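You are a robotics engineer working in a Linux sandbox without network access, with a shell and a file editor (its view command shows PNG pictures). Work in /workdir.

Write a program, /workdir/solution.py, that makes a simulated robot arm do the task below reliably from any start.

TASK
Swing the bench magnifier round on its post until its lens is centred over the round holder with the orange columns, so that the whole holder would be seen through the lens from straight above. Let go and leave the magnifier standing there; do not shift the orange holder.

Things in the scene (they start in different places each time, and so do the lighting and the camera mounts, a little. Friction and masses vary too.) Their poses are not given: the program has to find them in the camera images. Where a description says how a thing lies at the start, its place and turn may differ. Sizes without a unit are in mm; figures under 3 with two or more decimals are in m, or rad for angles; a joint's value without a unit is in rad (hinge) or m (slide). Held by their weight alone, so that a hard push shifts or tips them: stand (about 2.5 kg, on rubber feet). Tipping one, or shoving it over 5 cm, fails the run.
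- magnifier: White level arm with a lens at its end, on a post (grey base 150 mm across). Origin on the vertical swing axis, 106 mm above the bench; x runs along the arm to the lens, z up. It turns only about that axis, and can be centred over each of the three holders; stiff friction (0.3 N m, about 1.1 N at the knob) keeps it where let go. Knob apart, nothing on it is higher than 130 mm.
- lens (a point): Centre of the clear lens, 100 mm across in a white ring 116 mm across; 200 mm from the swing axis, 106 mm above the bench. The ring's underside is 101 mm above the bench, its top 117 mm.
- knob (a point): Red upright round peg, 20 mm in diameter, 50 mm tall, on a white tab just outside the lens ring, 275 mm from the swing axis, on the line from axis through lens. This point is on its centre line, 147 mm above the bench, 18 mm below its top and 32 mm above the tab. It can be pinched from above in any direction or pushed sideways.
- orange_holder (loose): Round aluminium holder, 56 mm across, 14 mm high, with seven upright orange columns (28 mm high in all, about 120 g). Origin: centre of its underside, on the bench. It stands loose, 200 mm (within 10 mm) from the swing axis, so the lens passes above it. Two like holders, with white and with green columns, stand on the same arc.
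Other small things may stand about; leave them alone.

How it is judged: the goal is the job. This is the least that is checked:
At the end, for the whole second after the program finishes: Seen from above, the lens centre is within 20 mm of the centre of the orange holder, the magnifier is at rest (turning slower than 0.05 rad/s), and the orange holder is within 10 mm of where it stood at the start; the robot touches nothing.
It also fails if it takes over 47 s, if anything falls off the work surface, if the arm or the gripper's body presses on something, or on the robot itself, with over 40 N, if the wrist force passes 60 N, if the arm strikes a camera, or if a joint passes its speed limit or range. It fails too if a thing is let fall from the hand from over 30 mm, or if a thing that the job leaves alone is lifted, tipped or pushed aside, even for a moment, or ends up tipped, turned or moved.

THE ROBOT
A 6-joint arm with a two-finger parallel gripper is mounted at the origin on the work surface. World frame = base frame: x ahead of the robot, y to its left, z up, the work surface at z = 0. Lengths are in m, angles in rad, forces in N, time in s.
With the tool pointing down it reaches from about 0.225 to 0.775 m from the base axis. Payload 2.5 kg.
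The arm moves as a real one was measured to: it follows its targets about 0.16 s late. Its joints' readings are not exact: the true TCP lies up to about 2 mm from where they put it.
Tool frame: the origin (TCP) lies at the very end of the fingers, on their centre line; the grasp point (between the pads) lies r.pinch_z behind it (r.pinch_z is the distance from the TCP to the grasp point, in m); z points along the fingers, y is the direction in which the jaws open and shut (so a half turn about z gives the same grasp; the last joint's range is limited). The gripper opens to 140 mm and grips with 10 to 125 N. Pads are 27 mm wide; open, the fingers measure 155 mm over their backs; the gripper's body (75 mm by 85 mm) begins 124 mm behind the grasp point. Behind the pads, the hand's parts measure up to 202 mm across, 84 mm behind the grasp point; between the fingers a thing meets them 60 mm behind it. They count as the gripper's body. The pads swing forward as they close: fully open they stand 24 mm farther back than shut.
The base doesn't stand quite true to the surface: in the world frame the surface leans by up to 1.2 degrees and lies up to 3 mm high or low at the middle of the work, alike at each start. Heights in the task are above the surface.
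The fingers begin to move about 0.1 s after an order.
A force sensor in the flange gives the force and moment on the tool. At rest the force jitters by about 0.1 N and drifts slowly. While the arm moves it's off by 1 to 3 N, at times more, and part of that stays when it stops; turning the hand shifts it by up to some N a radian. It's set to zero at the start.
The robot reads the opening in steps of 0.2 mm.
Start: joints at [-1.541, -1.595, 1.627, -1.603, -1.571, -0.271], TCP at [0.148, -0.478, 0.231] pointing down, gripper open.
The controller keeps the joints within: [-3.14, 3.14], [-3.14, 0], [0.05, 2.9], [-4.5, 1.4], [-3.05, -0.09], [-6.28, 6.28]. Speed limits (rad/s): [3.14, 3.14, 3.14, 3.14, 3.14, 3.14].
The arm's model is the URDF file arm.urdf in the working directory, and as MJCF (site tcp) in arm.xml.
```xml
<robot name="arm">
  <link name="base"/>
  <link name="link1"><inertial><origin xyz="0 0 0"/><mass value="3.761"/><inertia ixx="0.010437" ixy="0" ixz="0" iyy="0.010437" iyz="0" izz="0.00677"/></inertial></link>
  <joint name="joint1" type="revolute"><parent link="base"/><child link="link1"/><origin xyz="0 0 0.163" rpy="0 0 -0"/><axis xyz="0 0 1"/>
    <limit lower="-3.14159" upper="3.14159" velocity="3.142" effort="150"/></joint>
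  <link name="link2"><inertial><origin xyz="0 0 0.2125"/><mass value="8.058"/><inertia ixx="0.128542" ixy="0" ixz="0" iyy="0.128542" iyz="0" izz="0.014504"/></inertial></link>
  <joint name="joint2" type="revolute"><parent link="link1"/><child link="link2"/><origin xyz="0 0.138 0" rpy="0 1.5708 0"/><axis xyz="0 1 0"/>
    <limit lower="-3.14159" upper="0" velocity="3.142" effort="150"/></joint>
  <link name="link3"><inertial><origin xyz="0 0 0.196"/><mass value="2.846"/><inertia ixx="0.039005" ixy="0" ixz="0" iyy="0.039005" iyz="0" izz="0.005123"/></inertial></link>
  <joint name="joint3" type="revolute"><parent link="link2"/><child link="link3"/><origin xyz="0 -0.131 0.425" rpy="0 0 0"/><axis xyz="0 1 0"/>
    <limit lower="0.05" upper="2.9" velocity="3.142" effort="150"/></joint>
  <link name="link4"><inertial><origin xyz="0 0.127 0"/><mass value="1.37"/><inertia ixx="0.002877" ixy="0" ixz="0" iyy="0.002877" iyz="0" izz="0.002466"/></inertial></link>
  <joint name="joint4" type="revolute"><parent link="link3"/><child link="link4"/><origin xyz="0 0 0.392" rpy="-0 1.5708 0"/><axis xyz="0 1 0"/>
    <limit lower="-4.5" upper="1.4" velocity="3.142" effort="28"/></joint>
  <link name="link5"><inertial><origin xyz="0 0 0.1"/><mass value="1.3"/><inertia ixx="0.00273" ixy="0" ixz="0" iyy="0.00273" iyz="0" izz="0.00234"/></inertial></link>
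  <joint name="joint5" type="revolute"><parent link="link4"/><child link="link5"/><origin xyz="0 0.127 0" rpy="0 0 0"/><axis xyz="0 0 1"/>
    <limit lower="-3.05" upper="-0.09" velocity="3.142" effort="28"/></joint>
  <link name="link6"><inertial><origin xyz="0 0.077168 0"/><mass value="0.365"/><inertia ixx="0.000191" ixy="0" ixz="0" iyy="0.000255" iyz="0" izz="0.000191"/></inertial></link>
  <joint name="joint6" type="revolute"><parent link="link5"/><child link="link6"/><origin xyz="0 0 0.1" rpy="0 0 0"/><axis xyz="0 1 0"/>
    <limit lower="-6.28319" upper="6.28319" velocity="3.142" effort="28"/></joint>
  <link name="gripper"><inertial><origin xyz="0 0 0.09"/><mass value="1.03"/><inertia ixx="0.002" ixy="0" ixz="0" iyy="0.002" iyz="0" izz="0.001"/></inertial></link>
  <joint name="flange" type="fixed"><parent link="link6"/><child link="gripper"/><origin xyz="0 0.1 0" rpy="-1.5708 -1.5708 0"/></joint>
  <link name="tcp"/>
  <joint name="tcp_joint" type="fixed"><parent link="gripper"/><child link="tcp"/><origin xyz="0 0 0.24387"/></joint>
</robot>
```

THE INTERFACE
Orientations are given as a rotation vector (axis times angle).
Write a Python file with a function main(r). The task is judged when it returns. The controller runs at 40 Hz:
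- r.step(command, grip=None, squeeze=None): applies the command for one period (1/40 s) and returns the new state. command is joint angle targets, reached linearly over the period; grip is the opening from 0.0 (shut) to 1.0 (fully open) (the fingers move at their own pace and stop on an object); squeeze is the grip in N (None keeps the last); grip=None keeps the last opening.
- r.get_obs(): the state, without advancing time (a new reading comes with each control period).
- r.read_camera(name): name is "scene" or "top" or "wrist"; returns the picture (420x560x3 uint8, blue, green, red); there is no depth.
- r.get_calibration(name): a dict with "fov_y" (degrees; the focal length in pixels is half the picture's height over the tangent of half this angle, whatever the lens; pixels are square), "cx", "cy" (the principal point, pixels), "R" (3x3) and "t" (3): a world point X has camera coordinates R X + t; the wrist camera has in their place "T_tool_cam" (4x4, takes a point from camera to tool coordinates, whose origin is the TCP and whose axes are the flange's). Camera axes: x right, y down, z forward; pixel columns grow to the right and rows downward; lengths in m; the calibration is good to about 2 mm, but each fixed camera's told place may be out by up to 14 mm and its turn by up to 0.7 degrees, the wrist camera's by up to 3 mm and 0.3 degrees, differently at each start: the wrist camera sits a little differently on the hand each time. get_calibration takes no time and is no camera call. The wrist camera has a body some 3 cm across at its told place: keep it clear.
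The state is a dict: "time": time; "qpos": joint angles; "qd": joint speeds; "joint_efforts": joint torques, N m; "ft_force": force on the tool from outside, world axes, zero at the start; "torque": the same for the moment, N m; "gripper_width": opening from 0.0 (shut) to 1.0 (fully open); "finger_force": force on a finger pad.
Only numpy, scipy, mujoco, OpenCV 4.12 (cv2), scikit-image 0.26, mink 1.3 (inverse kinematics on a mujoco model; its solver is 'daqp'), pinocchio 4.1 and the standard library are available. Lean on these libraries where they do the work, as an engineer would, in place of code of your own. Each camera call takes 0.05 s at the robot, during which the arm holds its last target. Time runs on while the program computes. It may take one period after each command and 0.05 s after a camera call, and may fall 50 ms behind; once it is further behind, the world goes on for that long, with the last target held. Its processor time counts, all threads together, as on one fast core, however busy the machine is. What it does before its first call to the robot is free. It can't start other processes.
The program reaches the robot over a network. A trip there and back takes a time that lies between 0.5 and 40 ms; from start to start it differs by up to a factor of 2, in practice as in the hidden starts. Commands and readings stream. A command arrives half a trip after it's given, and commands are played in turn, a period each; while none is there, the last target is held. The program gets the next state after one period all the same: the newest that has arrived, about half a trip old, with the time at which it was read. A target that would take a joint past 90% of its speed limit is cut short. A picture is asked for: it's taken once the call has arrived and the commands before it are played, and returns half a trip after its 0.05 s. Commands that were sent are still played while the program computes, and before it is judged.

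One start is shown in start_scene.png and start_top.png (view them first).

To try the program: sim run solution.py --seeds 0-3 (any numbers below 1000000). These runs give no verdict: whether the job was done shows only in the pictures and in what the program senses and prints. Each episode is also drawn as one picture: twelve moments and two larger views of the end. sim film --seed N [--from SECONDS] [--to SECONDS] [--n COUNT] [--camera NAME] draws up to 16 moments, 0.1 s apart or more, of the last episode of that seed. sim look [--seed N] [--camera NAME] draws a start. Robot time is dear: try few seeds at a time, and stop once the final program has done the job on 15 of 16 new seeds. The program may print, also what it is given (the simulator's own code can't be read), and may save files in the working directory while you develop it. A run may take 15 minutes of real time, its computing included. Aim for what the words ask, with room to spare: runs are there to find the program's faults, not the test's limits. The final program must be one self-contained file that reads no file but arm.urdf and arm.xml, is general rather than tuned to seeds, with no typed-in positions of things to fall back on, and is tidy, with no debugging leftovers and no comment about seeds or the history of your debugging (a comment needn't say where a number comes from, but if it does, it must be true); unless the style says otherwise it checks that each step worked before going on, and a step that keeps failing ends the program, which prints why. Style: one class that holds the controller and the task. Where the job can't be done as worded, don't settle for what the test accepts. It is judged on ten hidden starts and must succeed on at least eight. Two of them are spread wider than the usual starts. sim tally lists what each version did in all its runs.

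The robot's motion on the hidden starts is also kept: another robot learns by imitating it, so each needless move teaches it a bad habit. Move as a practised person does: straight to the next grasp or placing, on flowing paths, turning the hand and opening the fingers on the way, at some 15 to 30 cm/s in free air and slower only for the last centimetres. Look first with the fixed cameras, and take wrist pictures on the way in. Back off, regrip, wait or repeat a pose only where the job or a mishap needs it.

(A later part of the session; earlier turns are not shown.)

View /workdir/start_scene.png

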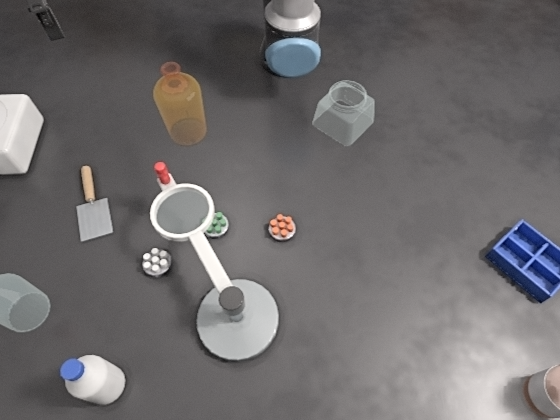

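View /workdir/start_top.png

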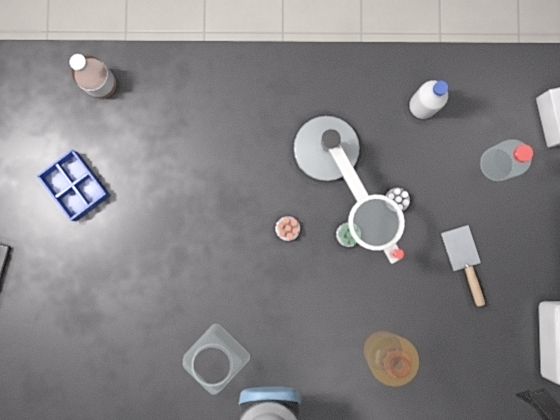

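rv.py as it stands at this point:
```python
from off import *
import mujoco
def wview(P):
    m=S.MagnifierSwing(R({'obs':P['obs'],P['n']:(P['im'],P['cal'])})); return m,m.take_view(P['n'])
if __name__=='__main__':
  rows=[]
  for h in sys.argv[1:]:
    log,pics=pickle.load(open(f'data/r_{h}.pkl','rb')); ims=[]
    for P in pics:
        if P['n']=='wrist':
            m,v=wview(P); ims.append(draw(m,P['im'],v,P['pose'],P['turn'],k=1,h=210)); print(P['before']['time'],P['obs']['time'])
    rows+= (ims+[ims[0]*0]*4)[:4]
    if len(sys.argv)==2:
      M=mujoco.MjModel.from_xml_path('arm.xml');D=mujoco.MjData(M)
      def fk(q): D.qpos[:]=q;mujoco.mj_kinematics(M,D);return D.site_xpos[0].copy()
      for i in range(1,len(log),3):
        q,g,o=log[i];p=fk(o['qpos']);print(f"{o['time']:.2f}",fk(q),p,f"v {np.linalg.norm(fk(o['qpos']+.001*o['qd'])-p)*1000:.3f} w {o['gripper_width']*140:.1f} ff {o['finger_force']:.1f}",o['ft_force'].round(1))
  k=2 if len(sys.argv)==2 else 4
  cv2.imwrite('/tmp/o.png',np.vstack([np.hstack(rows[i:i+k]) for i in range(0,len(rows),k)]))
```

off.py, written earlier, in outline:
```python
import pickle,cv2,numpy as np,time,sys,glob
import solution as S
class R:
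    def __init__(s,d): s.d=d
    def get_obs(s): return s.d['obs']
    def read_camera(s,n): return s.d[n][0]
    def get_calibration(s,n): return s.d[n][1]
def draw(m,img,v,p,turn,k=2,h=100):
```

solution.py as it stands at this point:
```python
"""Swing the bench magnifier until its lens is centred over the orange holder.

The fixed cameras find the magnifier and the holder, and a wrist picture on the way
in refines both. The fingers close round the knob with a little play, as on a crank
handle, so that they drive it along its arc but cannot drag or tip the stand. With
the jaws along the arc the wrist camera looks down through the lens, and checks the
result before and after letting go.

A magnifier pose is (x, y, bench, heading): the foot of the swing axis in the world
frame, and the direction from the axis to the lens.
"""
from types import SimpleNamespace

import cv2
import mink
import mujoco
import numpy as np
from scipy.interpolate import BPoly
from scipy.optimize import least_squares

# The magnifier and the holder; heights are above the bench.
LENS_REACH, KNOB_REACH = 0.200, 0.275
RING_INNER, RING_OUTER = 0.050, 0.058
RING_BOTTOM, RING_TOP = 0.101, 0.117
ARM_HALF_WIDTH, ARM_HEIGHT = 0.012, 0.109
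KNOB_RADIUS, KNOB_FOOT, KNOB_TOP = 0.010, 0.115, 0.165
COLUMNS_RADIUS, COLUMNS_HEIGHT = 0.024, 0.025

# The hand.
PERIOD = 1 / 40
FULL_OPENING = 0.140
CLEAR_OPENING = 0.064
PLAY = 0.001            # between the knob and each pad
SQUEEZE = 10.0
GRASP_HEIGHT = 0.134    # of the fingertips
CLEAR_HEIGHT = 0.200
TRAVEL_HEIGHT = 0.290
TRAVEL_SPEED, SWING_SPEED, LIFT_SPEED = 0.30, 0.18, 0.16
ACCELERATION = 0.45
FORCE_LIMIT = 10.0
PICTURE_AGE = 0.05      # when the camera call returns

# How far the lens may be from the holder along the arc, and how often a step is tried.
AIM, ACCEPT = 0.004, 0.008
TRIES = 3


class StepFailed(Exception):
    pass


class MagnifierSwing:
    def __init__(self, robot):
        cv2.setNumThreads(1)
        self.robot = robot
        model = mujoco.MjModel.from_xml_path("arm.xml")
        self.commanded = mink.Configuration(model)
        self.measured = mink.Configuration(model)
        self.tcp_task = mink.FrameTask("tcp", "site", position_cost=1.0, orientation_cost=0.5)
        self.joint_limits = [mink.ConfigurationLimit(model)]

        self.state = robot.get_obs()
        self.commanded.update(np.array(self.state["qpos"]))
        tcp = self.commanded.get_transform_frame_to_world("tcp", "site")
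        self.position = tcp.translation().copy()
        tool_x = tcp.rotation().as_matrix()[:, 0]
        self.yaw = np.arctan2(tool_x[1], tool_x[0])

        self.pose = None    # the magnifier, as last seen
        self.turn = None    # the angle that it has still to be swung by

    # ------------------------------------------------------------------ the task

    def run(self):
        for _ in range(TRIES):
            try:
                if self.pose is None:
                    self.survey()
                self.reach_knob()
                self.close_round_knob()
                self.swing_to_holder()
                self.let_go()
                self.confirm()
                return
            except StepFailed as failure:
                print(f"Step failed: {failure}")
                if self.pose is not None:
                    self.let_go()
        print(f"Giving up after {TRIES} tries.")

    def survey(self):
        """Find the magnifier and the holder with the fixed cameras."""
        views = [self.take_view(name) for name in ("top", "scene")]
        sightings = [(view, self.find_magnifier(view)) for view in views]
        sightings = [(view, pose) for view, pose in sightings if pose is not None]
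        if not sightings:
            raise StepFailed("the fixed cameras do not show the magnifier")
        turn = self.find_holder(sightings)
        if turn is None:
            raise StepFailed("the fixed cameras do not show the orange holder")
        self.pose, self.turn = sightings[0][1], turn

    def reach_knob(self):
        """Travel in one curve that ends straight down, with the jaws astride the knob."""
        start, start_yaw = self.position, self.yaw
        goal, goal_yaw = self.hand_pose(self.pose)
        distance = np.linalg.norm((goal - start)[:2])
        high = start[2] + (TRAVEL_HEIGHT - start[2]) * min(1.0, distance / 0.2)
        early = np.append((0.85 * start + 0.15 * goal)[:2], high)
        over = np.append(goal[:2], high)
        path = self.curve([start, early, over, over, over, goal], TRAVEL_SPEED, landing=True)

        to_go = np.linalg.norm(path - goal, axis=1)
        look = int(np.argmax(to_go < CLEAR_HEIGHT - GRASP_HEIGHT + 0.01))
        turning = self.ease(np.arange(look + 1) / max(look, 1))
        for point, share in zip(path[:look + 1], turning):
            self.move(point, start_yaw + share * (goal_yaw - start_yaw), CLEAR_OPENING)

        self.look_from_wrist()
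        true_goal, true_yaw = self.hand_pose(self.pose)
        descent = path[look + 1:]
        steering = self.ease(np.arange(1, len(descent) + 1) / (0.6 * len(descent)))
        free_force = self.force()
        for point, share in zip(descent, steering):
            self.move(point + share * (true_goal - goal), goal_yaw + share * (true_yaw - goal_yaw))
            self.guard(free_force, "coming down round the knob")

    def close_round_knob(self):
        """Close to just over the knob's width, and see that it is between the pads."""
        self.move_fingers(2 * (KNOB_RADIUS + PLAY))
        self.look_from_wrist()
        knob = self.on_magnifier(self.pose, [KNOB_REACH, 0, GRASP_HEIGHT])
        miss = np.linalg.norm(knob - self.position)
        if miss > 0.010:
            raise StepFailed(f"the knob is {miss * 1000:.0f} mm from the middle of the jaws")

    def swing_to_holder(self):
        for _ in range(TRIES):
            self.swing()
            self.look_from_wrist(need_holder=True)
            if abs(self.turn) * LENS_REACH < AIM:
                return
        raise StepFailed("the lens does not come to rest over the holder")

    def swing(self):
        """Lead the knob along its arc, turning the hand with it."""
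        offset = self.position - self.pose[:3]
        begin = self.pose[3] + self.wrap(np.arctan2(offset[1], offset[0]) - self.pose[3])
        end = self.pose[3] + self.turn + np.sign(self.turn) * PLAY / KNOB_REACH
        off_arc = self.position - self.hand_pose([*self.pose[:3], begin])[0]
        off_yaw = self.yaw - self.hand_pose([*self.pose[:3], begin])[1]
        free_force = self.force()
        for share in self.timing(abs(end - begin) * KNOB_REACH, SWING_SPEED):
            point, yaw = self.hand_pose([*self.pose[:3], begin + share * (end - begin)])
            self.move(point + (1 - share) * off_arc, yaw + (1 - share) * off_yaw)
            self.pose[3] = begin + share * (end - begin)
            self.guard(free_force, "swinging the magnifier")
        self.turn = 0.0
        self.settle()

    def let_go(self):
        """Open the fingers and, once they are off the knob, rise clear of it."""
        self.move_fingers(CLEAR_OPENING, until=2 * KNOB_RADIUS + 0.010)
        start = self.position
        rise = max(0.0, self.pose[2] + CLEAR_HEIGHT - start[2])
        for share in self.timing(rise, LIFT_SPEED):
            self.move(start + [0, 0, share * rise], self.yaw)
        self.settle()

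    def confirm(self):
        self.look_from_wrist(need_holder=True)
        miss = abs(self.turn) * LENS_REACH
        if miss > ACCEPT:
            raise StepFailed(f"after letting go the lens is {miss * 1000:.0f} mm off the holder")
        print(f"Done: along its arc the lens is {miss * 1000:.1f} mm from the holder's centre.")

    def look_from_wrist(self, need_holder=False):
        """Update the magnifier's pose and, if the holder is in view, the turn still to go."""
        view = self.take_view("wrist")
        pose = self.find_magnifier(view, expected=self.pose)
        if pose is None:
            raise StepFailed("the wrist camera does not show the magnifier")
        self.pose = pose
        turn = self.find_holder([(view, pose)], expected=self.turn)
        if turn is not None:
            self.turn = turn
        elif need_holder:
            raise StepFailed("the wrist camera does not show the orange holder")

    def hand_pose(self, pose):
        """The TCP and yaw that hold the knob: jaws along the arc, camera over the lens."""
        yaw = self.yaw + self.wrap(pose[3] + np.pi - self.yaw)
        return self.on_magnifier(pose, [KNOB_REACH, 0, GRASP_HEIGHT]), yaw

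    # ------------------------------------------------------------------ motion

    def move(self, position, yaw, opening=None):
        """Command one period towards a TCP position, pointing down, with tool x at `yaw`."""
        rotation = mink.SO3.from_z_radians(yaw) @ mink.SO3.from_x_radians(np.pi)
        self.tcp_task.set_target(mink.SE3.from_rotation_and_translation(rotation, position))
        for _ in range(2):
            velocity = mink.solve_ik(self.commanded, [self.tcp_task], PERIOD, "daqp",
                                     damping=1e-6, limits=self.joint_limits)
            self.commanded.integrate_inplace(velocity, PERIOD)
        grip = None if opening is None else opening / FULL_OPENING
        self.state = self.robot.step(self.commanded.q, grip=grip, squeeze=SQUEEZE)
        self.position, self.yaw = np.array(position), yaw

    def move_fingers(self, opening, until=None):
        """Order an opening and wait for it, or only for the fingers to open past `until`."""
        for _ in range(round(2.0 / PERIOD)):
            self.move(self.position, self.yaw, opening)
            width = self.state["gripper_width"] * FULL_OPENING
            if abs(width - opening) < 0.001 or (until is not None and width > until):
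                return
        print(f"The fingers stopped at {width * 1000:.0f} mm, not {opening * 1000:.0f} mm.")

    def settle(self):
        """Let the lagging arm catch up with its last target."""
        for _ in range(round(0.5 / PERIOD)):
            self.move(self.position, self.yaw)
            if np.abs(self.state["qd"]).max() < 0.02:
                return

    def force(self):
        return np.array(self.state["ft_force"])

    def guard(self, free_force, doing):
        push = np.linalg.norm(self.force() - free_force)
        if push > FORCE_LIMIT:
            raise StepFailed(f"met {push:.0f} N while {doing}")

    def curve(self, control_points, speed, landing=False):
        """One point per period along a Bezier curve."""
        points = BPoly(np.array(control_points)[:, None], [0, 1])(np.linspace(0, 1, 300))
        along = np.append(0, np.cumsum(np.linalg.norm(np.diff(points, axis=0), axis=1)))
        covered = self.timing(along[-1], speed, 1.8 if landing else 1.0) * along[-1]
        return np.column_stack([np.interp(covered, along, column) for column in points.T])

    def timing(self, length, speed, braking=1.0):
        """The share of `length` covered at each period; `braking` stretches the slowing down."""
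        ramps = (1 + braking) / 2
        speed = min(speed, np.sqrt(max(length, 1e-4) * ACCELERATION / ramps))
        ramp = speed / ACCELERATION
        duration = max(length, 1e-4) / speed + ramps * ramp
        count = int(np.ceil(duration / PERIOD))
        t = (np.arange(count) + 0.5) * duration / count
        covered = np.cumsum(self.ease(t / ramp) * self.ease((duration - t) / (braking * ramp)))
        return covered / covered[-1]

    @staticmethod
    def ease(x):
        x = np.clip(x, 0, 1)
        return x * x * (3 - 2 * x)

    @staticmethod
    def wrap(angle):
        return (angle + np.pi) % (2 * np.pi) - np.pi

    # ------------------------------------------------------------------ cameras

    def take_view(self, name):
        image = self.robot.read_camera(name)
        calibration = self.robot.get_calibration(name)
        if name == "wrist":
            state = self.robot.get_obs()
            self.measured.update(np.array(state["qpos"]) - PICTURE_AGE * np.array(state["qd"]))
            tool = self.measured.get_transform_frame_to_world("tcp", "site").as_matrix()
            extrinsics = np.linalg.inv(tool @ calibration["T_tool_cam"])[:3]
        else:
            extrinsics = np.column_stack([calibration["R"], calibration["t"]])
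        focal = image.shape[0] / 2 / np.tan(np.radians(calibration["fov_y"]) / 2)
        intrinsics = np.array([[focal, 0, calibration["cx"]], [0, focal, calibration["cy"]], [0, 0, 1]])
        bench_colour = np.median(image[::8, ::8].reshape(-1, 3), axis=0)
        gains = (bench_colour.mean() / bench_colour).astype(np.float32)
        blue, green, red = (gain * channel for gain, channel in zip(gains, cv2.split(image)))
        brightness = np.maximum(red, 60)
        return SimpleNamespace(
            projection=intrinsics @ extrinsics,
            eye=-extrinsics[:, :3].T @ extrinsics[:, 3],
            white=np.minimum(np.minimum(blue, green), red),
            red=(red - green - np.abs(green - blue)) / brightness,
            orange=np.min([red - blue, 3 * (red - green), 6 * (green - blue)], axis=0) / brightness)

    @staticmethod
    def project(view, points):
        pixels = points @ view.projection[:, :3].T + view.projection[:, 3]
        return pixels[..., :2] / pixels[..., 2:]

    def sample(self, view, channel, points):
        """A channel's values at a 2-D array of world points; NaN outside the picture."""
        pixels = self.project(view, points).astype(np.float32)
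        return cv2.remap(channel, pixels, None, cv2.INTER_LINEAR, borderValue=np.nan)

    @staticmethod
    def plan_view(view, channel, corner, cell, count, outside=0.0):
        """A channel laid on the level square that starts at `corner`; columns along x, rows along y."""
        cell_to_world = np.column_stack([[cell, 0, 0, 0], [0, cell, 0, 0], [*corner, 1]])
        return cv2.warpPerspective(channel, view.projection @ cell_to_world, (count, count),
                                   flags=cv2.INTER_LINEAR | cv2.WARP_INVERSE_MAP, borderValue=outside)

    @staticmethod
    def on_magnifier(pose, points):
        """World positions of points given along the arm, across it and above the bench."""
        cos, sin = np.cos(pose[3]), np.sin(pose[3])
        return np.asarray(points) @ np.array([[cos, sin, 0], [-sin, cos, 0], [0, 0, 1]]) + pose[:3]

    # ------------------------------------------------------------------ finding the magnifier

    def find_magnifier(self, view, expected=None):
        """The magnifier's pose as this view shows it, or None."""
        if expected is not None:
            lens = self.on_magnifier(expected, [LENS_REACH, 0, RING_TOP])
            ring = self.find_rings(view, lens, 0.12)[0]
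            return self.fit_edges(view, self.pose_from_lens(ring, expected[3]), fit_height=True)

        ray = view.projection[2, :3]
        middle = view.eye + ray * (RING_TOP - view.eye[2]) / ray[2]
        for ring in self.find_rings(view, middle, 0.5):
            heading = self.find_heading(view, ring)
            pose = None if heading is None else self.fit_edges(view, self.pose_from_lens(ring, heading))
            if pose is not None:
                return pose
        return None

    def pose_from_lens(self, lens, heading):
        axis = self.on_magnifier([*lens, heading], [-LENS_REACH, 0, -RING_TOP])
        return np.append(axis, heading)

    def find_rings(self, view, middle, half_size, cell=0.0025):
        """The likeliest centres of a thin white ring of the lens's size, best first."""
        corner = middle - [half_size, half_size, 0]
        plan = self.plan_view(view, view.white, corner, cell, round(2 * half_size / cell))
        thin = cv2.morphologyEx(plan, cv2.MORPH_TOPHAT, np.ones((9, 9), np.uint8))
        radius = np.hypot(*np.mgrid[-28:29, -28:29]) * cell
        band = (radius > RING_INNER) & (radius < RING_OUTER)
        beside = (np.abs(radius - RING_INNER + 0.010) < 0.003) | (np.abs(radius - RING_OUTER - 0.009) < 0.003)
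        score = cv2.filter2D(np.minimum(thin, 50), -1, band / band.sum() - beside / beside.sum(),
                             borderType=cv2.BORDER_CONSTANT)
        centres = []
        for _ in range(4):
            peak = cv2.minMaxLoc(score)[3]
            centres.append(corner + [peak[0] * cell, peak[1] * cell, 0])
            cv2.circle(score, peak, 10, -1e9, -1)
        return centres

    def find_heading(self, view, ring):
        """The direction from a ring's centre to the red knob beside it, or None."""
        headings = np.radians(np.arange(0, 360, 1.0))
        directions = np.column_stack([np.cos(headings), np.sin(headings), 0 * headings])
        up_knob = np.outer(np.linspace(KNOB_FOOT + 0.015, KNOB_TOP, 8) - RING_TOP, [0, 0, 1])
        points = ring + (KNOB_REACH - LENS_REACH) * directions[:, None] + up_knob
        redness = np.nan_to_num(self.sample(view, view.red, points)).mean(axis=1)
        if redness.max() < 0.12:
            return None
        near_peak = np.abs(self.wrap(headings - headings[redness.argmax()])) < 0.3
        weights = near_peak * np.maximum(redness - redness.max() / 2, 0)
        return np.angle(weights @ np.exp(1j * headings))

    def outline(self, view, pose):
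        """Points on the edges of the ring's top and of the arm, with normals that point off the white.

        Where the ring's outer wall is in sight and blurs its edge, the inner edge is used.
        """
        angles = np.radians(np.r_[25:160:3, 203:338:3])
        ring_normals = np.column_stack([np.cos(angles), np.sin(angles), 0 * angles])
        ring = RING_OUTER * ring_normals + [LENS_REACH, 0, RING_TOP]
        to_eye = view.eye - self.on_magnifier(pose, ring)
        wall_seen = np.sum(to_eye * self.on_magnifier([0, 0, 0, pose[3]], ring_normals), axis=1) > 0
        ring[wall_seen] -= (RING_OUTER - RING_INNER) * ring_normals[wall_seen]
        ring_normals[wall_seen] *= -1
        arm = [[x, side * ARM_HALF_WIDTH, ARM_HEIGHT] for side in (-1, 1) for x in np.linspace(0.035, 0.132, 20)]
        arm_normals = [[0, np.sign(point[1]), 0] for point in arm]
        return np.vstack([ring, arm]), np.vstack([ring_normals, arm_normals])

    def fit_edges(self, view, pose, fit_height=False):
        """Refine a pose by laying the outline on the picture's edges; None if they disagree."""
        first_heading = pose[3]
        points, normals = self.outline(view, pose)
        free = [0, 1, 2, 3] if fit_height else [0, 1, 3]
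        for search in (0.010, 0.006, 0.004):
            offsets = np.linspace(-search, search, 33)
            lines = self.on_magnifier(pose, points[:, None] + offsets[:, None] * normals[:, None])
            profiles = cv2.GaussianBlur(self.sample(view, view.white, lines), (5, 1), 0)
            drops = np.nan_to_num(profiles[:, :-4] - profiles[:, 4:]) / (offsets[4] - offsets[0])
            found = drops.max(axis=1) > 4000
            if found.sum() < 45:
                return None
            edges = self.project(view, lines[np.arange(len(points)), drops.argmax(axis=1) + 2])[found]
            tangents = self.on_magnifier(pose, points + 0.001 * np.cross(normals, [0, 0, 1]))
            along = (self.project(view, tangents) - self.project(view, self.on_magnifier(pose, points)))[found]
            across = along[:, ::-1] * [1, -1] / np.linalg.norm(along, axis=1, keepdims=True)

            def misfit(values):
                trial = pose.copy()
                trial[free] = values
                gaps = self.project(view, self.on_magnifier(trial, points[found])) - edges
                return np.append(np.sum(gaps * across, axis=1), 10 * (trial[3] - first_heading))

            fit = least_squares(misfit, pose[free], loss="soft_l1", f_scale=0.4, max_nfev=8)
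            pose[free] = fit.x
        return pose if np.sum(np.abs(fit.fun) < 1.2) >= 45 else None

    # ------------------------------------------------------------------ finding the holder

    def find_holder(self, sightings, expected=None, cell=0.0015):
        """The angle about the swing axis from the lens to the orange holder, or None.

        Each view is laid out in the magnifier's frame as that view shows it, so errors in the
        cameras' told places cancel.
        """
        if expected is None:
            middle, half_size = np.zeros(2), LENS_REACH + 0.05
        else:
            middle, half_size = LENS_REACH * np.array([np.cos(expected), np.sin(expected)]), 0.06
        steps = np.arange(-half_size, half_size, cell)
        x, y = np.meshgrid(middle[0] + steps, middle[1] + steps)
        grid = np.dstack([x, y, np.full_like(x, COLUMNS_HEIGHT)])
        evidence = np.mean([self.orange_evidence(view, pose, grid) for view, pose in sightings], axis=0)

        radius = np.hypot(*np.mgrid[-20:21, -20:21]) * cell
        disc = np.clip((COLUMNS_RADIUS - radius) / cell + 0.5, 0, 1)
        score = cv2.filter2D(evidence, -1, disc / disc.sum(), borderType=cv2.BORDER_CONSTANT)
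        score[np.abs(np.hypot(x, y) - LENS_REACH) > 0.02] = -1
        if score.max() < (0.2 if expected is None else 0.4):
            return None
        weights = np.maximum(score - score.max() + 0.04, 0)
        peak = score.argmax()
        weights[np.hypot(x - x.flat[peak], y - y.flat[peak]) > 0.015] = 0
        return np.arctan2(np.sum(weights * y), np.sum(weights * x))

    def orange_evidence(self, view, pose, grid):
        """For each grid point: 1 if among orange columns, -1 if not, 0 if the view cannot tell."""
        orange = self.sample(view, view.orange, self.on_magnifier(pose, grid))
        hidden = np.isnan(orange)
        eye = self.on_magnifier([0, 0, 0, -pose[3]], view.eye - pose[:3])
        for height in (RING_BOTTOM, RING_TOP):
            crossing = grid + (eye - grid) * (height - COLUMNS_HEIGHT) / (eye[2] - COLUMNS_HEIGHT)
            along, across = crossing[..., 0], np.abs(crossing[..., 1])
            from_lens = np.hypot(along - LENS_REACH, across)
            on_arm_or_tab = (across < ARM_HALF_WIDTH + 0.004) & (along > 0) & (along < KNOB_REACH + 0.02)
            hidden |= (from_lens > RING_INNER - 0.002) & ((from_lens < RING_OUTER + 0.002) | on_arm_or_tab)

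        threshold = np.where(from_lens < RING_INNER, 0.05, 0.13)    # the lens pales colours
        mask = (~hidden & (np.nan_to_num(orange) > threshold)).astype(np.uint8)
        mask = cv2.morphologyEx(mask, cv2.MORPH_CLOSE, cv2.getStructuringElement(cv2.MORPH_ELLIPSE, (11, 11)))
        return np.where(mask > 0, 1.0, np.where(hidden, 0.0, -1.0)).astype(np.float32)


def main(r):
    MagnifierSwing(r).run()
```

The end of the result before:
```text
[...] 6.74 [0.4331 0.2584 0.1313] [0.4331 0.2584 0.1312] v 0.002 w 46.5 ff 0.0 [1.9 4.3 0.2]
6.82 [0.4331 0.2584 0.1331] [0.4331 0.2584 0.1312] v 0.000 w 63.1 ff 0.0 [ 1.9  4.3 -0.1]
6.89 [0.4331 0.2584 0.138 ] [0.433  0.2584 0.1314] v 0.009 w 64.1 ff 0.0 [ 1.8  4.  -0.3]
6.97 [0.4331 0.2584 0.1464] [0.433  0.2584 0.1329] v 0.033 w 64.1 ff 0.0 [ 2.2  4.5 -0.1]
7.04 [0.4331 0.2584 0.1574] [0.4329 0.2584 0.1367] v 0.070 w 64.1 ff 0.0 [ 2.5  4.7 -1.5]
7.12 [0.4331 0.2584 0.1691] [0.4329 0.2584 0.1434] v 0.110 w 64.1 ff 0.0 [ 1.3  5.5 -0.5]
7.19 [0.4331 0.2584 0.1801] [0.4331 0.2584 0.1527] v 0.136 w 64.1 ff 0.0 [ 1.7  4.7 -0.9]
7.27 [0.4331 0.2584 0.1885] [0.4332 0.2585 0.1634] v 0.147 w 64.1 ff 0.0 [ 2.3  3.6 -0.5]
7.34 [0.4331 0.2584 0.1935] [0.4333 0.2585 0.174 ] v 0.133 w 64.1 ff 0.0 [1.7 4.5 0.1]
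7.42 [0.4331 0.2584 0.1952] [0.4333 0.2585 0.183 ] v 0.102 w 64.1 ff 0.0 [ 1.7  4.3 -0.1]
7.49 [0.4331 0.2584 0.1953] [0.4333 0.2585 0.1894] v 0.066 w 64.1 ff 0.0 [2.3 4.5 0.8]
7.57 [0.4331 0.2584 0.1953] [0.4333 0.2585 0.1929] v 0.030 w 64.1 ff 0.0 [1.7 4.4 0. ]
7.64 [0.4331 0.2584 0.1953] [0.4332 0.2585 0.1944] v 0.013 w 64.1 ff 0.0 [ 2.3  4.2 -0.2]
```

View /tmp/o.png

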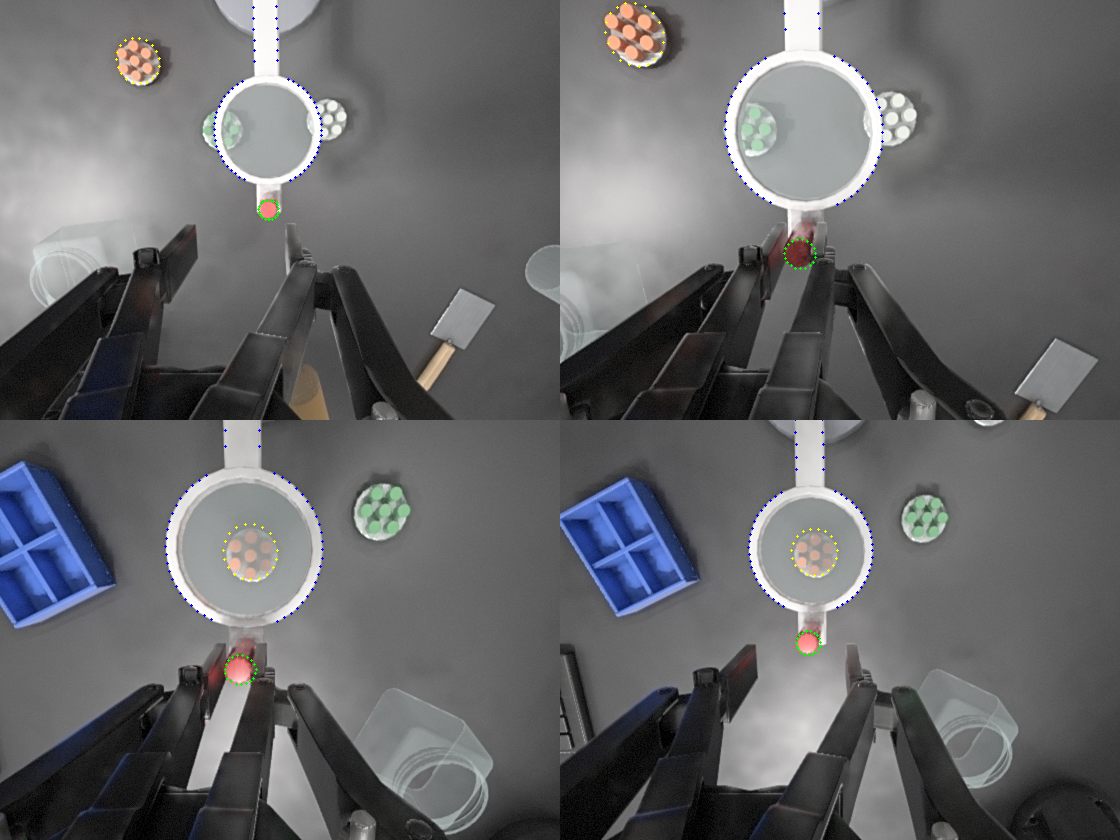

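```bash
cd /workdir; python3 - <<'E'
s=open('solution.py').read()
def rep(a,b):
    global s
    assert a in s,a
    s=s.replace(a,b)
def block(a,b,new):
    global s
    s=s[:s.index(a)]+new+s[s.index(b):]
rep('''class StepFailed(Exception):
    pass


class MagnifierSwing:
''','''class MagnifierSwing:
    """The controller and the task. A step that goes wrong raises RuntimeError."""

''')
rep("ARM_HALF_WIDTH, ARM_HEIGHT = 0.012","ARM_HALF_WIDTH, ARM_HEIGHT = 0.013")
rep("FORCE_LIMIT = 10.0\nPICTURE_AGE = 0.05      # when the camera call returns","FORCE_LIMIT = 8.0\nDRIFT_TIME = 0.5        # slower changes in force are put down to the sensor\nLOOK_DISTANCE = 0.110   # from the grasp, for the wrist picture on the way in\nPICTURE_AGE = 0.05      # when the camera call returns")
rep("AIM, ACCEPT = 0.004, 0.008","AIM, ACCEPT = 0.005, 0.008")
rep('''tool_x[0])

''','''tool_x[0])
        self.free_force = np.array(self.state["ft_force"])

''')
rep("self.pose, self.turn = sightings[0][1], turn","""poses = np.array([pose for _, pose in sightings])
        poses[:, 3] = np.unwrap(poses[:, 3])
        self.pose, self.turn = poses.mean(axis=0), turn""")
block("    def reach_knob","    def swing_to_holder",'''    def reach_knob(self):
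        """Travel in one curve that ends straight down, with the jaws astride the knob."""
        start, start_yaw = self.position, self.yaw
        goal, goal_yaw = self.hand_pose(self.pose)
        distance = np.linalg.norm((goal - start)[:2])
        high = start[2] + (TRAVEL_HEIGHT - start[2]) * min(1.0, distance / 0.2)
        early = np.append((0.85 * start + 0.15 * goal)[:2], high)
        over = np.append(goal[:2], high)
        path = self.approach_curve([start, early, over, over, over, goal])

        to_go = np.linalg.norm(path - goal, axis=1)
        look = int(np.argmax(to_go < LOOK_DISTANCE))
        for point, share in zip(path[:look], self.ease(np.linspace(0, 1, look))):
            self.move(point, start_yaw + share * (goal_yaw - start_yaw), CLEAR_OPENING)

        # Steer onto the knob as the wrist camera sees it before the fingertips pass its top.
        self.look_from_wrist()
        shift, new_yaw = self.hand_pose(self.pose)[0] - goal, self.hand_pose(self.pose)[1]
        old_yaw = self.yaw
        room = max(to_go[look] - (KNOB_TOP - GRASP_HEIGHT), 0.01)
        for point, left in zip(path[look:], to_go[look:]):
            share = self.ease((to_go[look] - left) / room)
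            self.move(point + share * shift, old_yaw + share * (new_yaw - old_yaw),
                      CLEAR_OPENING if left > 0.001 else HOLD_OPENING)
            self.guard("coming down round the knob")

    def close_round_knob(self):
        """Let the fingers finish closing, and see that the knob is between the pads."""
        self.settle(HOLD_OPENING)
        self.check_opening(HOLD_OPENING)
        self.look_from_wrist()
        miss = np.linalg.norm(self.hand_pose(self.pose)[0] - self.position)
        if miss > 0.010:
            raise StepFailed(f"the knob is {miss * 1000:.0f} mm from the middle of the jaws")

''')
block("    def swing(self)","    def confirm",'''    def swing(self):
        """Lead the knob along its arc, turning the hand with it."""
        offset = self.position - self.pose[:3]
        self.pose[3] = begin = np.arctan2(offset[1], offset[0])
        turn = self.turn + np.sign(self.turn) * PLAY / KNOB_REACH
        point, yaw = self.hand_pose(self.pose)
        off_arc, off_yaw = self.position - point, self.yaw - yaw
        for share in self.timing(abs(turn) * KNOB_REACH, SWING_SPEED):
            self.pose[3], self.turn = begin + share * turn, (1 - share) * turn
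            point, yaw = self.hand_pose(self.pose)
            self.move(point + (1 - share) * off_arc, yaw + (1 - share) * off_yaw, HOLD_OPENING)
            self.guard("swinging the magnifier")
        self.settle(HOLD_OPENING)

    def let_go(self):
        """Open the fingers and rise clear of the knob."""
        start = self.position
        rise = max(0.0, self.pose[2] + CLEAR_HEIGHT - start[2])
        for share in self.timing(rise, LIFT_SPEED):
            self.move(start + [0, 0, share * rise], self.yaw, CLEAR_OPENING)
        self.settle(CLEAR_OPENING)

''')
rep('''    def confirm(self):
''','''    def confirm(self):
        self.check_opening(CLEAR_OPENING)
''')
rep("shift, new_yaw = self.hand_pose(self.pose)[0] - goal, self.hand_pose(self.pose)[1]\n        old_yaw = self.yaw","new_goal, new_yaw = self.hand_pose(self.pose)\n        shift, old_yaw = new_goal - goal, self.yaw")
rep('''expected=self.turn)
''','''expected=self.turn)
        if turn is None and need_holder:
            turn = self.find_holder([(view, pose)])
''')
rep("def move(self, position, yaw, opening=None):","def move(self, position, yaw, opening):")
block("        grip = None if","    def timing",'''        self.state = self.robot.step(self.commanded.q, grip=opening / FULL_OPENING, squeeze=SQUEEZE)
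        self.position, self.yaw = np.array(position), yaw
        self.free_force += (self.state["ft_force"] - self.free_force) * PERIOD / DRIFT_TIME

    def settle(self, opening):
        """Let the lagging arm and the fingers catch up with their last targets."""
        for _ in range(round(1.0 / PERIOD)):
            self.move(self.position, self.yaw, opening)
            if np.abs(self.state["qd"]).max() < 0.03 and abs(self.opening() - opening) < 0.001:
                return

    def opening(self):
        return self.state["gripper_width"] * FULL_OPENING

    def check_opening(self, opening):
        if abs(self.opening() - opening) > 0.002:
            raise StepFailed(f"the fingers stopped at {self.opening() * 1000:.0f} mm, not {opening * 1000:.0f} mm")

    def guard(self, doing):
        push = np.linalg.norm(self.state["ft_force"] - self.free_force)
        if push > FORCE_LIMIT:
            raise StepFailed(f"met {push:.0f} N while {doing}")

    def approach_curve(self, control_points):
        """One point per period along a Bezier curve, slowing gently at its end."""
        points = BPoly(np.array(control_points)[:, None], [0, 1])(np.linspace(0, 1, 300))
        along = np.append(0, np.cumsum(np.linalg.norm(np.diff(points, axis=0), axis=1)))
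        covered = self.timing(along[-1], TRAVEL_SPEED, braking=1.8) * along[-1]
        return np.column_stack([np.interp(covered, along, column) for column in points.T])

''')
rep("SQUEEZE = 10.0","HOLD_OPENING = 2 * (KNOB_RADIUS + PLAY)\nSQUEEZE = 10.0")
rep("TRAVEL_SPEED, SWING_SPEED, LIFT_SPEED = 0.30,","TRAVEL_SPEED, SWING_SPEED, LIFT_SPEED = 0.28,")
s=s.replace("StepFailed","RuntimeError")
open('solution.py','w').write(s)
E
cat solution.py devtail.py > dev.py; sim run dev.py --seeds 4-8
```

```text
seed 4: ran (7.56 s, 0.07 s of it while the program computed)
  peaks (forces smoothed over 0.04 s; joint_speed as a share of its limit): {'wrist_N': 2.36, 'joint_speed': 0.3}
  printed:
    Done: along its arc the lens is 0.7 mm from the holder's centre.
    prior (array([ 0.7234, -0.1067, -0.    ,  2.9297]), np.float64(0.32322143817009))
    2.56 [ 0.7356 -0.108  -0.0027  2.9397] turn 0.3182 knob-hand mm [  14.9    0.7 -118.2]
    3.77 [ 0.7346 -0.109  -0.0041  2.9382] turn 0.3182 knob-hand mm [-0.9 -0.6 -1.3]
    5.01 [ 0.7347 -0.1091 -0.0035  3.2579] turn -0.0035 knob-hand mm [ 0.2 -0.3  0.6]
    6.07 [ 0.7347 -0.1096 -0.0032  3.2566] turn -0.0035 knob-hand mm [  0.1  -0.5 -65.7]
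    log 7689ee
seed 5: ran (8.02 s, 0.09 s of it while the program computed)
  peaks (forces smoothed over 0.04 s; joint_speed as a share of its limit): {'wrist_N': 2.38, 'joint_speed': 0.29}
  printed:
    Done: along its arc the lens is 3.6 mm from the holder's centre.
    prior (array([ 0.7375,  0.1408, -0.    , -2.8734]), np.float64(0.441809507338127))
    2.93 [ 0.7419  0.1387 -0.0036 -2.881 ] turn 0.4453 knob-hand mm [   7.3    5.7 -118.7]
    4.13 [ 0.7404  0.1385 -0.005  -2.8752] turn 0.4474 knob-hand mm [-1.  -1.8 -1.4]
    5.53 [ 0.7415  0.1391 -0.0041 -2.4278] turn -0.0180 knob-hand mm [1.4 0.3 0.9]
    6.57 [ 0.7417  0.1389 -0.0036 -2.428 ] turn -0.0178 knob-hand mm [  1.6   0.1 -65.5]
    log a2472f
seed 6: ran (7.28 s, 0.05 s of it while the program computed)
  peaks (forces smoothed over 0.04 s; joint_speed as a share of its limit): {'wrist_N': 2.21, 'joint_speed': 0.23}
  printed:
    Done: along its arc the lens is 1.4 mm from the holder's centre.
    prior (array([ 0.6994,  0.0454, -0.    , -2.695 ]), np.float64(0.26141507978362505))
    2.45 [ 0.7028  0.0443 -0.     -2.7075] turn 0.2601 knob-hand mm [   5.3    6.4 -115.5]
    3.66 [ 0.7012  0.0408  0.0005 -2.7124] turn 0.2627 knob-hand mm [-2.2 -2.3  0.6]
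    4.79 [ 0.7018  0.0408  0.0006 -2.4499] turn -0.0072 knob-hand mm [ 0.7 -0.1  0. ]
    5.83 [ 0.7017  0.0408  0.0008 -2.4482] turn -0.0072 knob-hand mm [  0.8  -0.4 -65.8]
    log 7083ea
seed 7: ran (7.44 s, 0.07 s of it while the program computed)
  peaks (forces smoothed over 0.04 s; joint_speed as a share of its limit): {'wrist_N': 2.2, 'joint_speed': 0.29}
  printed:
    Done: along its arc the lens is 1.9 mm from the holder's centre.
    prior (array([ 0.7223,  0.0043, -0.    , -2.8552]), np.float64(-0.29781517373589317))
    2.49 [ 0.7277  0.0004 -0.     -2.8582] turn -0.2886 knob-hand mm [   8.4    1.2 -114.7]
    3.70 [ 0.7268 -0.     -0.0015 -2.8594] turn -0.2911 knob-hand mm [-1.  -0.1 -1.5]
    4.91 [ 0.7266  0.0002 -0.002  -3.1446] turn -0.0097 knob-hand mm [-0.2 -2.3 -0.5]
    5.97 [ 0.7267 -0.0006 -0.0017 -3.1472] turn -0.0095 knob-hand mm [ -0.2  -2.3 -65.7]
    log a3af48
seed 8: ran (7.56 s, 0.07 s of it while the program computed)
  peaks (forces smoothed over 0.04 s; joint_speed as a share of its limit): {'wrist_N': 2.38, 'joint_speed': 0.23}
  printed:
    Done: along its arc the lens is 0.9 mm from the holder's centre.
    prior (array([ 0.7209,  0.1002, -0.    , -2.3501]), np.float64(0.2439566885681963))
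    2.63 [ 0.716   0.103   0.0001 -2.3605] turn 0.2509 knob-hand mm [  -3.     8.7 -114.6]
    3.85 [ 0.7139  0.1021 -0.0013 -2.3591] turn 0.2492 knob-hand mm [-1.8 -1.2 -1.4]
    4.99 [ 0.7147  0.1022 -0.0013 -2.111 ] turn -0.0042 knob-hand mm [-0.7  0.9 -0. ]
    6.07 [ 0.7148  0.1021 -0.0012 -2.1104] turn -0.0046 knob-hand mm [ -0.5   0.8 -65.9]
    log 402546
seed 4 drawn, picture: /workdir/pics/film_14_4.png
seed 5 drawn, picture: /workdir/pics/film_14_5.png
seed 6 drawn, picture: /workdir/pics/film_14_6.png
seed 7 drawn, picture: /workdir/pics/film_14_7.png
seed 8 drawn, picture: /workdir/pics/film_14_8.png
5 run
```

```bash
cd /workdir; python3 rv.py 7689ee a2472f 7083ea a3af48 402546 >/dev/null; python3 -c "
import cv2;i=cv2.imread('/tmp/o.png');import numpy as np
cv2.imwrite('/tmp/o.png',np.vstack([np.hstack([i[r*420:r*420+300,c*560+60:c*560+460] for c in range(4)]) for r in range(5)]))"
```

View /tmp/o.png

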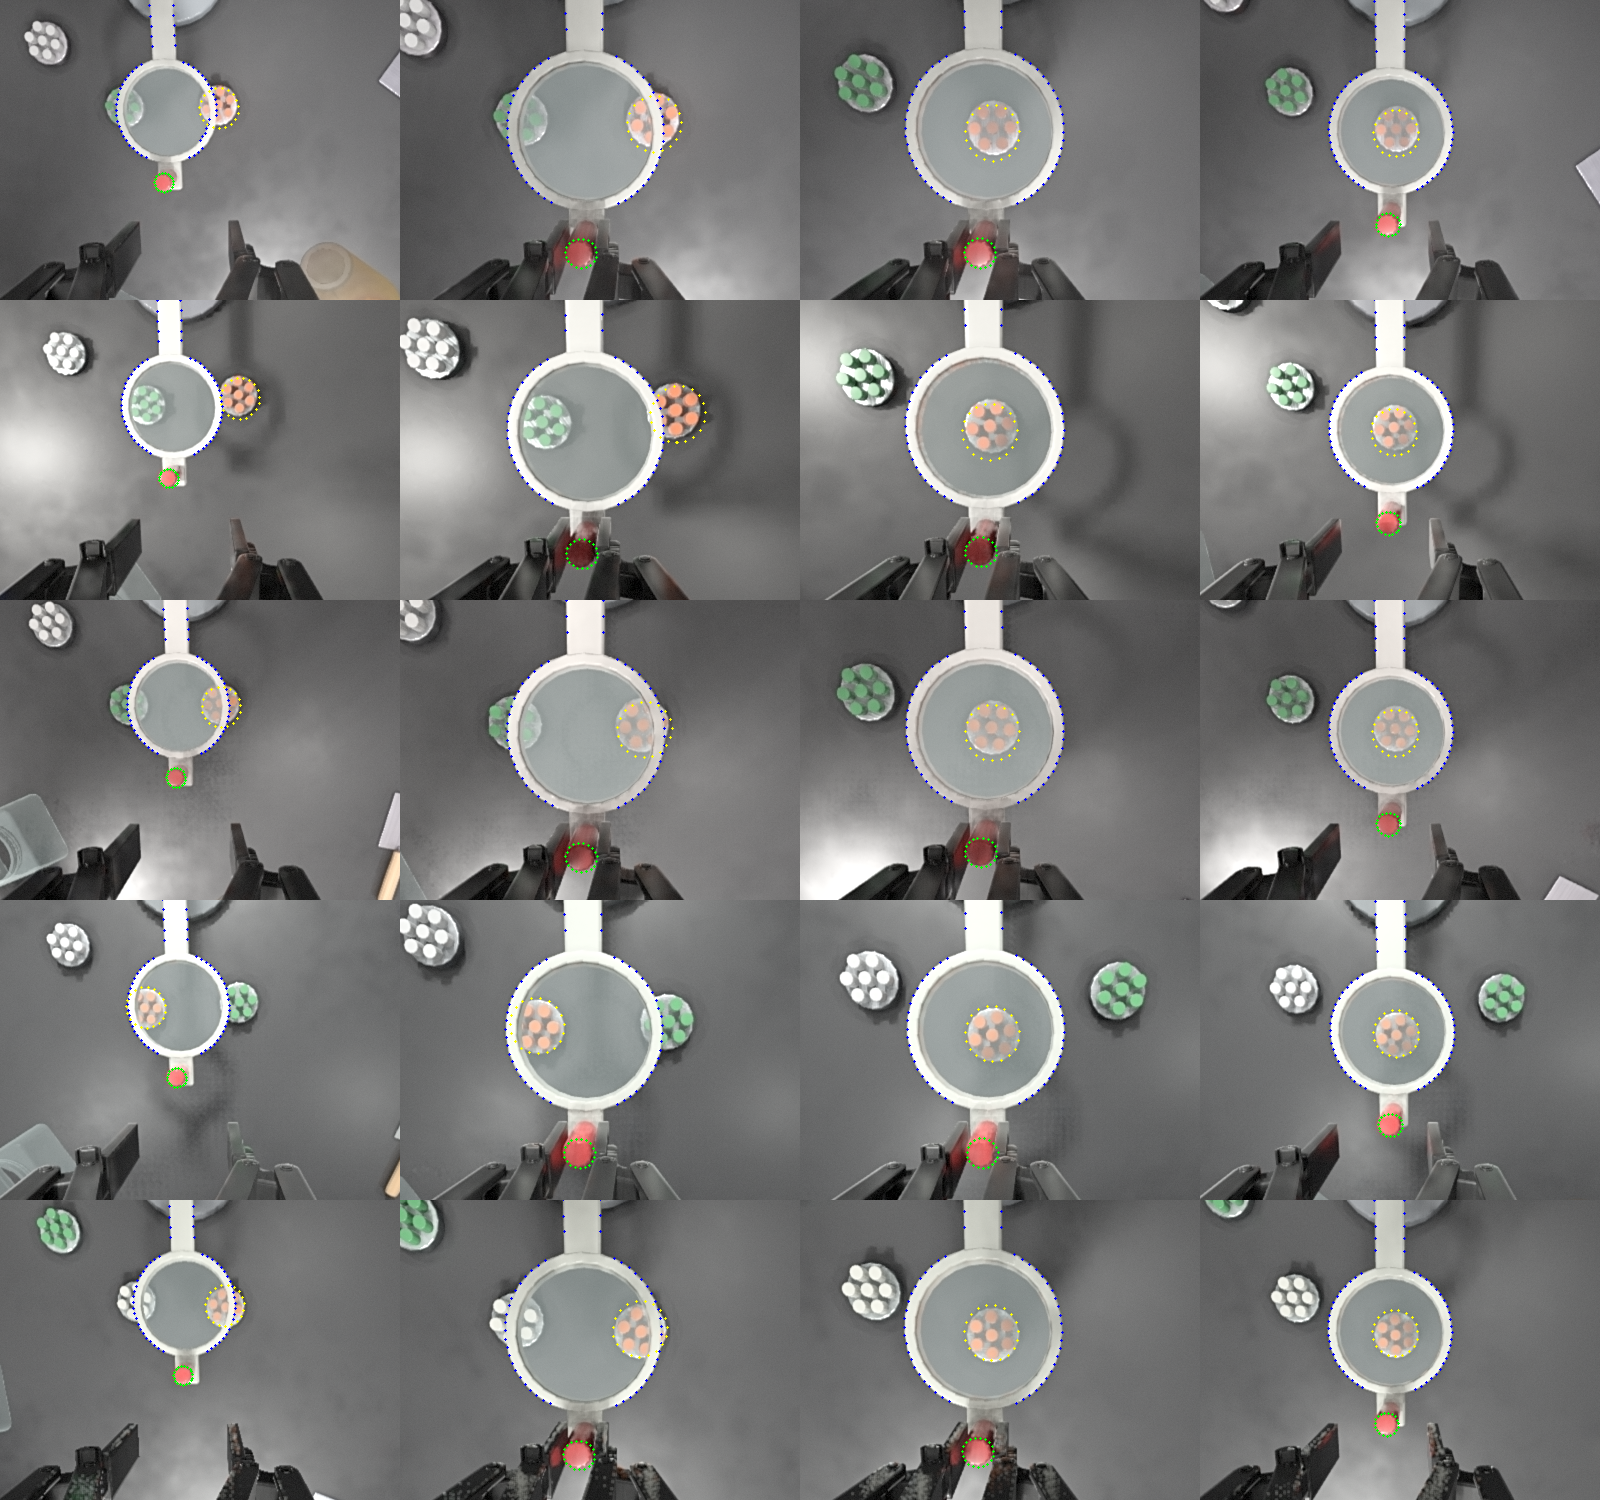

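```bash
cd /workdir; mkdir -p looks; time (for s in $(seq 100 169); do for c in top scene; do p=$(sim look --seed $s --camera $c | awk '{print $2}'); mv $p looks/${c}_$s.png; done; done)
cat > st.py <<'E'
from off import *
import scipy.optimize as so
d0=pickle.load(open('data/s2.pkl','rb')); last={}
ls=S.least_squares
def spy(*a,**k):
    f=ls(*a,**k); last['n']=int(np.sum(np.abs(f.fun)<1.2)); return f
S.least_squares=spy
f2=cv2.filter2D
def spy2(*a,**k):
    o=f2(*a,**k); last['sc']=o; return o
cv2.filter2D=spy2
res=[]
for s in range(100,170):
    d=dict(d0)
    for n in('top','scene'): d[n]=(cv2.imread(f'looks/{n}_{s}.png'),d0[n][1])
    m=S.MagnifierSwing(R(d)); sg=[];N=[];ims=[]
    for n in('top','scene'):
        v=m.take_view(n);p=m.find_magnifier(v);N.append(last['n'] if p is not None else 0)
        if p is not None: sg.append((v,p))
    T=m.find_holder(sg) if sg else None; sc=last['sc'].copy(); pk=cv2.minMaxLoc(sc); cv2.circle(sc,pk[3],40,-1,-1)
    each=[m.find_holder([x]) for x in sg]
    print(s,N,None if T is None else round(T,3),[None if e is None else round(float(e),3) for e in each],f'score {pk[1]:.2f} next {sc.max():.2f}',sg[0][1].round(2) if sg else '')
    res.append((min(N),s))
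print(sorted(res)[:8])
E
python3 st.py
```

```text
100 [130, 96] 0.269 [0.271, 0.266] score 0.90 next -0.47 [ 0.7   0.11 -0.   -2.8 ]
101 [101, 105] -1.046 [-1.074, -1.011] score 0.85 next -0.51 [ 0.72 -0.19 -0.    3.11]
102 [123, 113] -0.362 [-0.356, -0.365] score 0.66 next -0.54 [ 0.73  0.11 -0.   -2.84]
103 [115, 130] -1.093 [-1.107, -1.074] score 0.87 next -0.32 [ 0.69 -0.11 -0.   -2.27]
104 [115, 131] -0.303 [-0.289, -0.314] score 0.76 next -0.50 [ 0.77  0.07 -0.   -2.99]
105 [105, 126] -1.027 [-1.04, -1.01] score 0.86 next -0.44 [ 0.7   0.02 -0.   -2.73]
106 [131, 131] -0.435 [-0.431, -0.44] score 0.93 next -0.06 [ 0.78 -0.08 -0.   -2.56]
107 [130, 130] -0.329 [-0.331, -0.328] score 0.71 next -0.50 [ 0.79 -0.02 -0.   -2.79]
108 [117, 131] 0.38 [0.383, 0.376] score 0.74 next -0.50 [ 0.76 -0.08 -0.   -2.83]
109 [122, 131] -0.401 [-0.414, -0.393] score 0.92 next -0.52 [ 0.7   0.03 -0.   -2.72]
110 [122, 128] -0.294 [-0.294, -0.293] score 0.83 next -0.23 [ 0.74  0.11 -0.   -2.57]
111 [131, 129] -0.392 [-0.386, -0.402] score 0.77 next -0.50 [ 0.68  0.02 -0.   -2.33]
112 [131, 129] 0.439 [0.448, 0.422] score 0.97 next -0.52 [ 0.74  0.08 -0.    3.15]
113 [127, 82] -1.036 [-1.047, -1.028] score 0.82 next -0.45 [ 0.72  0.   -0.   -2.56]
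114 [96, 131] 0.347 [0.351, 0.344] score 0.61 next -0.50 [ 0.75 -0.19 -0.   -3.13]
115 [100, 126] -0.223 [-0.219, -0.223] score 0.48 next -0.50 [ 0.79 -0.04 -0.   -2.65]
116 [119, 131] -1.057 [-1.071, -1.039] score 0.86 next -0.44 [ 0.71 -0.05 -0.   -2.59]
117 [129, 131] 0.352 [0.351, 0.358] score 0.76 next -0.50 [ 0.74 -0.05 -0.   -2.98]
118 [128, 131] -0.32 [-0.317, -0.323] score 0.84 next -0.50 [ 0.81 -0.01 -0.    2.95]
119 [87, 131] -0.376 [-0.371, -0.38] score 0.93 next -0.50 [ 0.74 -0.   -0.    3.07]
120 [131, 125] -1.088 [-1.075, -1.099] score 0.94 next -0.50 [ 0.8   0.03 -0.   -2.25]
121 [124, 131] -1.063 [-1.065, -1.06] score 0.93 next -0.50 [ 0.72  0.01 -0.   -2.93]
122 [131, 131] 0.272 [0.267, 0.274] score 0.70 next -0.50 [ 0.8  -0.13 -0.   -2.73]
123 [125, 131] -1.007 [-1.002, -1.013] score 0.81 next -0.50 [ 0.76 -0.06 -0.   -3.05]
124 [123, 129] -0.375 [-0.357, -0.391] score 0.78 next -0.58 [ 0.72  0.06 -0.   -2.77]
125 [130, 131] -0.269 [-0.262, -0.279] score 0.82 next -0.50 [ 0.78 -0.09 -0.    2.89]
126 [131, 102] -0.96 [-0.955, -0.975] score 0.97 next -0.41 [ 0.67  0.16 -0.   -2.36]
127 [131, 110] 0.376 [0.382, 0.365] score 0.83 next -0.40 [ 0.66  0.04 -0.   -2.56]
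128 [127, 131] 0.465 [0.486, 0.443] score 0.73 next -0.41 [ 0.72  0.12 -0.   -2.62]
129 [128, 123] 0.281 [0.282, 0.281] score 0.73 next -0.45 [ 0.74  0.   -0.   -2.3 ]
130 [126, 131] -0.379 [-0.373, -0.389] score 0.85 next -0.50 [ 0.71 -0.   -0.   -2.92]
131 [129, 90] 0.409 [0.443, 0.401] score 0.87 next -0.50 [ 0.79  0.03 -0.   -3.  ]
132 [121, 130] -0.442 [-0.442, -0.442] score 0.64 next -0.64 [ 0.67  0.14 -0.   -2.02]
133 [131, 131] -0.368 [-0.363, -0.382] score 0.95 next -0.50 [ 0.7  -0.12 -0.   -2.97]
134 [127, 119] -0.323 [-0.33, -0.32] score 0.77 next -0.52 [ 0.7  -0.08 -0.   -2.64]
135 [131, 117] -0.994 [-0.995, -0.991] score 0.83 next -0.43 [ 0.65  0.04 -0.   -2.19]
136 [122, 127] -0.415 [-0.424, -0.404] score 0.89 next -0.44 [ 0.7  -0.1  -0.   -2.62]
137 [131, 131] 0.377 [0.383, 0.366] score 0.79 next -0.35 [ 0.7  -0.06 -0.   -2.48]
138 [129, 119] -1.113 [-1.113, -1.115] score 0.90 next -0.40 [ 0.68  0.12 -0.   -2.53]
139 [131, 131] -1.12 [-1.128, -1.104] score 0.95 next -0.41 [ 0.71  0.08 -0.   -2.53]
140 [125, 121] -0.345 [-0.344, -0.348] score 0.76 next -0.50 [ 0.75  0.19 -0.   -2.49]
141 [118, 128] -0.358 [-0.351, -0.369] score 0.88 next -0.55 [ 0.7   0.04 -0.   -2.89]
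142 [116, 123] 0.31 [0.323, 0.302] score 0.75 next -0.45 [ 0.69 -0.09 -0.   -2.68]
143 [94, 120] -0.388 [-0.384, -0.401] score 0.76 next -0.66 [ 0.64  0.12 -0.   -2.36]
144 [116, 129] -1.018 [-1.034, -1.001] score 0.86 next -0.50 [ 0.77 -0.1  -0.   -3.1 ]
145 [126, 131] -0.406 [-0.407, -0.405] score 0.90 next -0.50 [ 0.76  0.01 -0.   -2.45]
146 [128, 131] -0.454 [-0.453, -0.461] score 0.93 next -0.53 [ 0.72  0.01 -0.   -3.06]
147 [131, 131] 0.305 [0.3, 0.314] score 0.88 next -0.50 [ 0.71  0.04 -0.   -2.89]
148 [128, 131] 0.377 [0.375, 0.382] score 0.76 next -0.42 [ 0.69 -0.03 -0.   -2.58]
149 [127, 130] 0.392 [0.39, 0.396] score 0.64 next -0.51 [ 0.69 -0.13 -0.   -2.72]
150 [124, 117] -1.12 [-1.129, -1.105] score 0.92 next -0.43 [ 0.73  0.09 -0.   -2.58]
151 [125, 131] -0.309 [-0.307, -0.311] score 0.88 next -0.50 [ 0.73 -0.17 -0.   -2.86]
152 [131, 131] 0.372 [0.376, 0.363] score 0.79 next -0.45 [ 0.66  0.1  -0.   -2.26]
153 [126, 122] -1.036 [-1.042, -1.029] score 0.95 next -0.48 [ 0.73  0.09 -0.   -2.5 ]
154 [129, 131] 0.283 [0.282, 0.285] score 0.67 next -0.53 [ 0.7  -0.06 -0.   -2.85]
155 [112, 131] -0.29 [-0.288, -0.29] score 0.73 next -0.50 [ 0.7   0.04 -0.   -2.68]
156 [128, 130] -1.029 [-1.028, -1.044] score 0.95 next -0.52 [ 0.66 -0.15 -0.   -2.91]
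157 [128, 130] -0.285 [-0.286, -0.283] score 0.53 next -0.69 [ 0.65  0.22 -0.   -2.41]
158 [128, 128] 0.272 [0.267, 0.28] score 0.74 next -0.53 [ 0.73  0.15 -0.   -2.22]
159 [130, 84] 0.261 [0.261, 0.259] score 0.55 next -0.50 [ 0.71 -0.09 -0.    3.09]
160 [131, 131] -1.072 [-1.073, -1.063] score 0.99 next -0.49 [ 0.74  0.01 -0.   -2.8 ]
161 [131, 131] -1.054 [-1.054, -1.053] score 0.99 next -0.38 [ 0.65  0.05 -0.   -2.56]
162 [126, 131] 0.492 [0.511, 0.47] score 0.92 next -0.32 [ 0.66 -0.03 -0.   -2.39]
163 [124, 127] 0.406 [0.426, 0.393] score 0.73 next -0.44 [ 0.79 -0.01 -0.   -2.46]
164 [129, 129] -0.999 [-1.004, -0.994] score 0.80 next -0.50 [ 0.75 -0.02 -0.   -2.98]
165 [126, 105] -0.41 [-0.416, -0.404] score 0.91 next -0.45 [ 0.74 -0.09 -0.   -2.59]
166 [129, 131] -1.131 [-1.14, -1.115] score 0.87 next -0.52 [ 0.69 -0.16 -0.   -3.08]
167 [117, 130] -1.1 [-1.097, -1.108] score 0.92 next -0.50 [ 0.71 -0.07 -0.   -2.8 ]
168 [131, 131] -0.378 [-0.381, -0.375] score 0.94 next -0.50 [ 0.73 -0.14 -0.   -2.66]
169 [131, 131] -0.988 [-0.981, -0.992] score 0.92 next -0.50 [ 0.74  0.07 -0.   -2.58]
[(82, 113), (84, 159), (87, 119), (90, 131), (94, 143), (96, 100), (96, 114), (100, 115)]

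real	6m35.458s
user	0m5.622s
sys	0m1.409s
```

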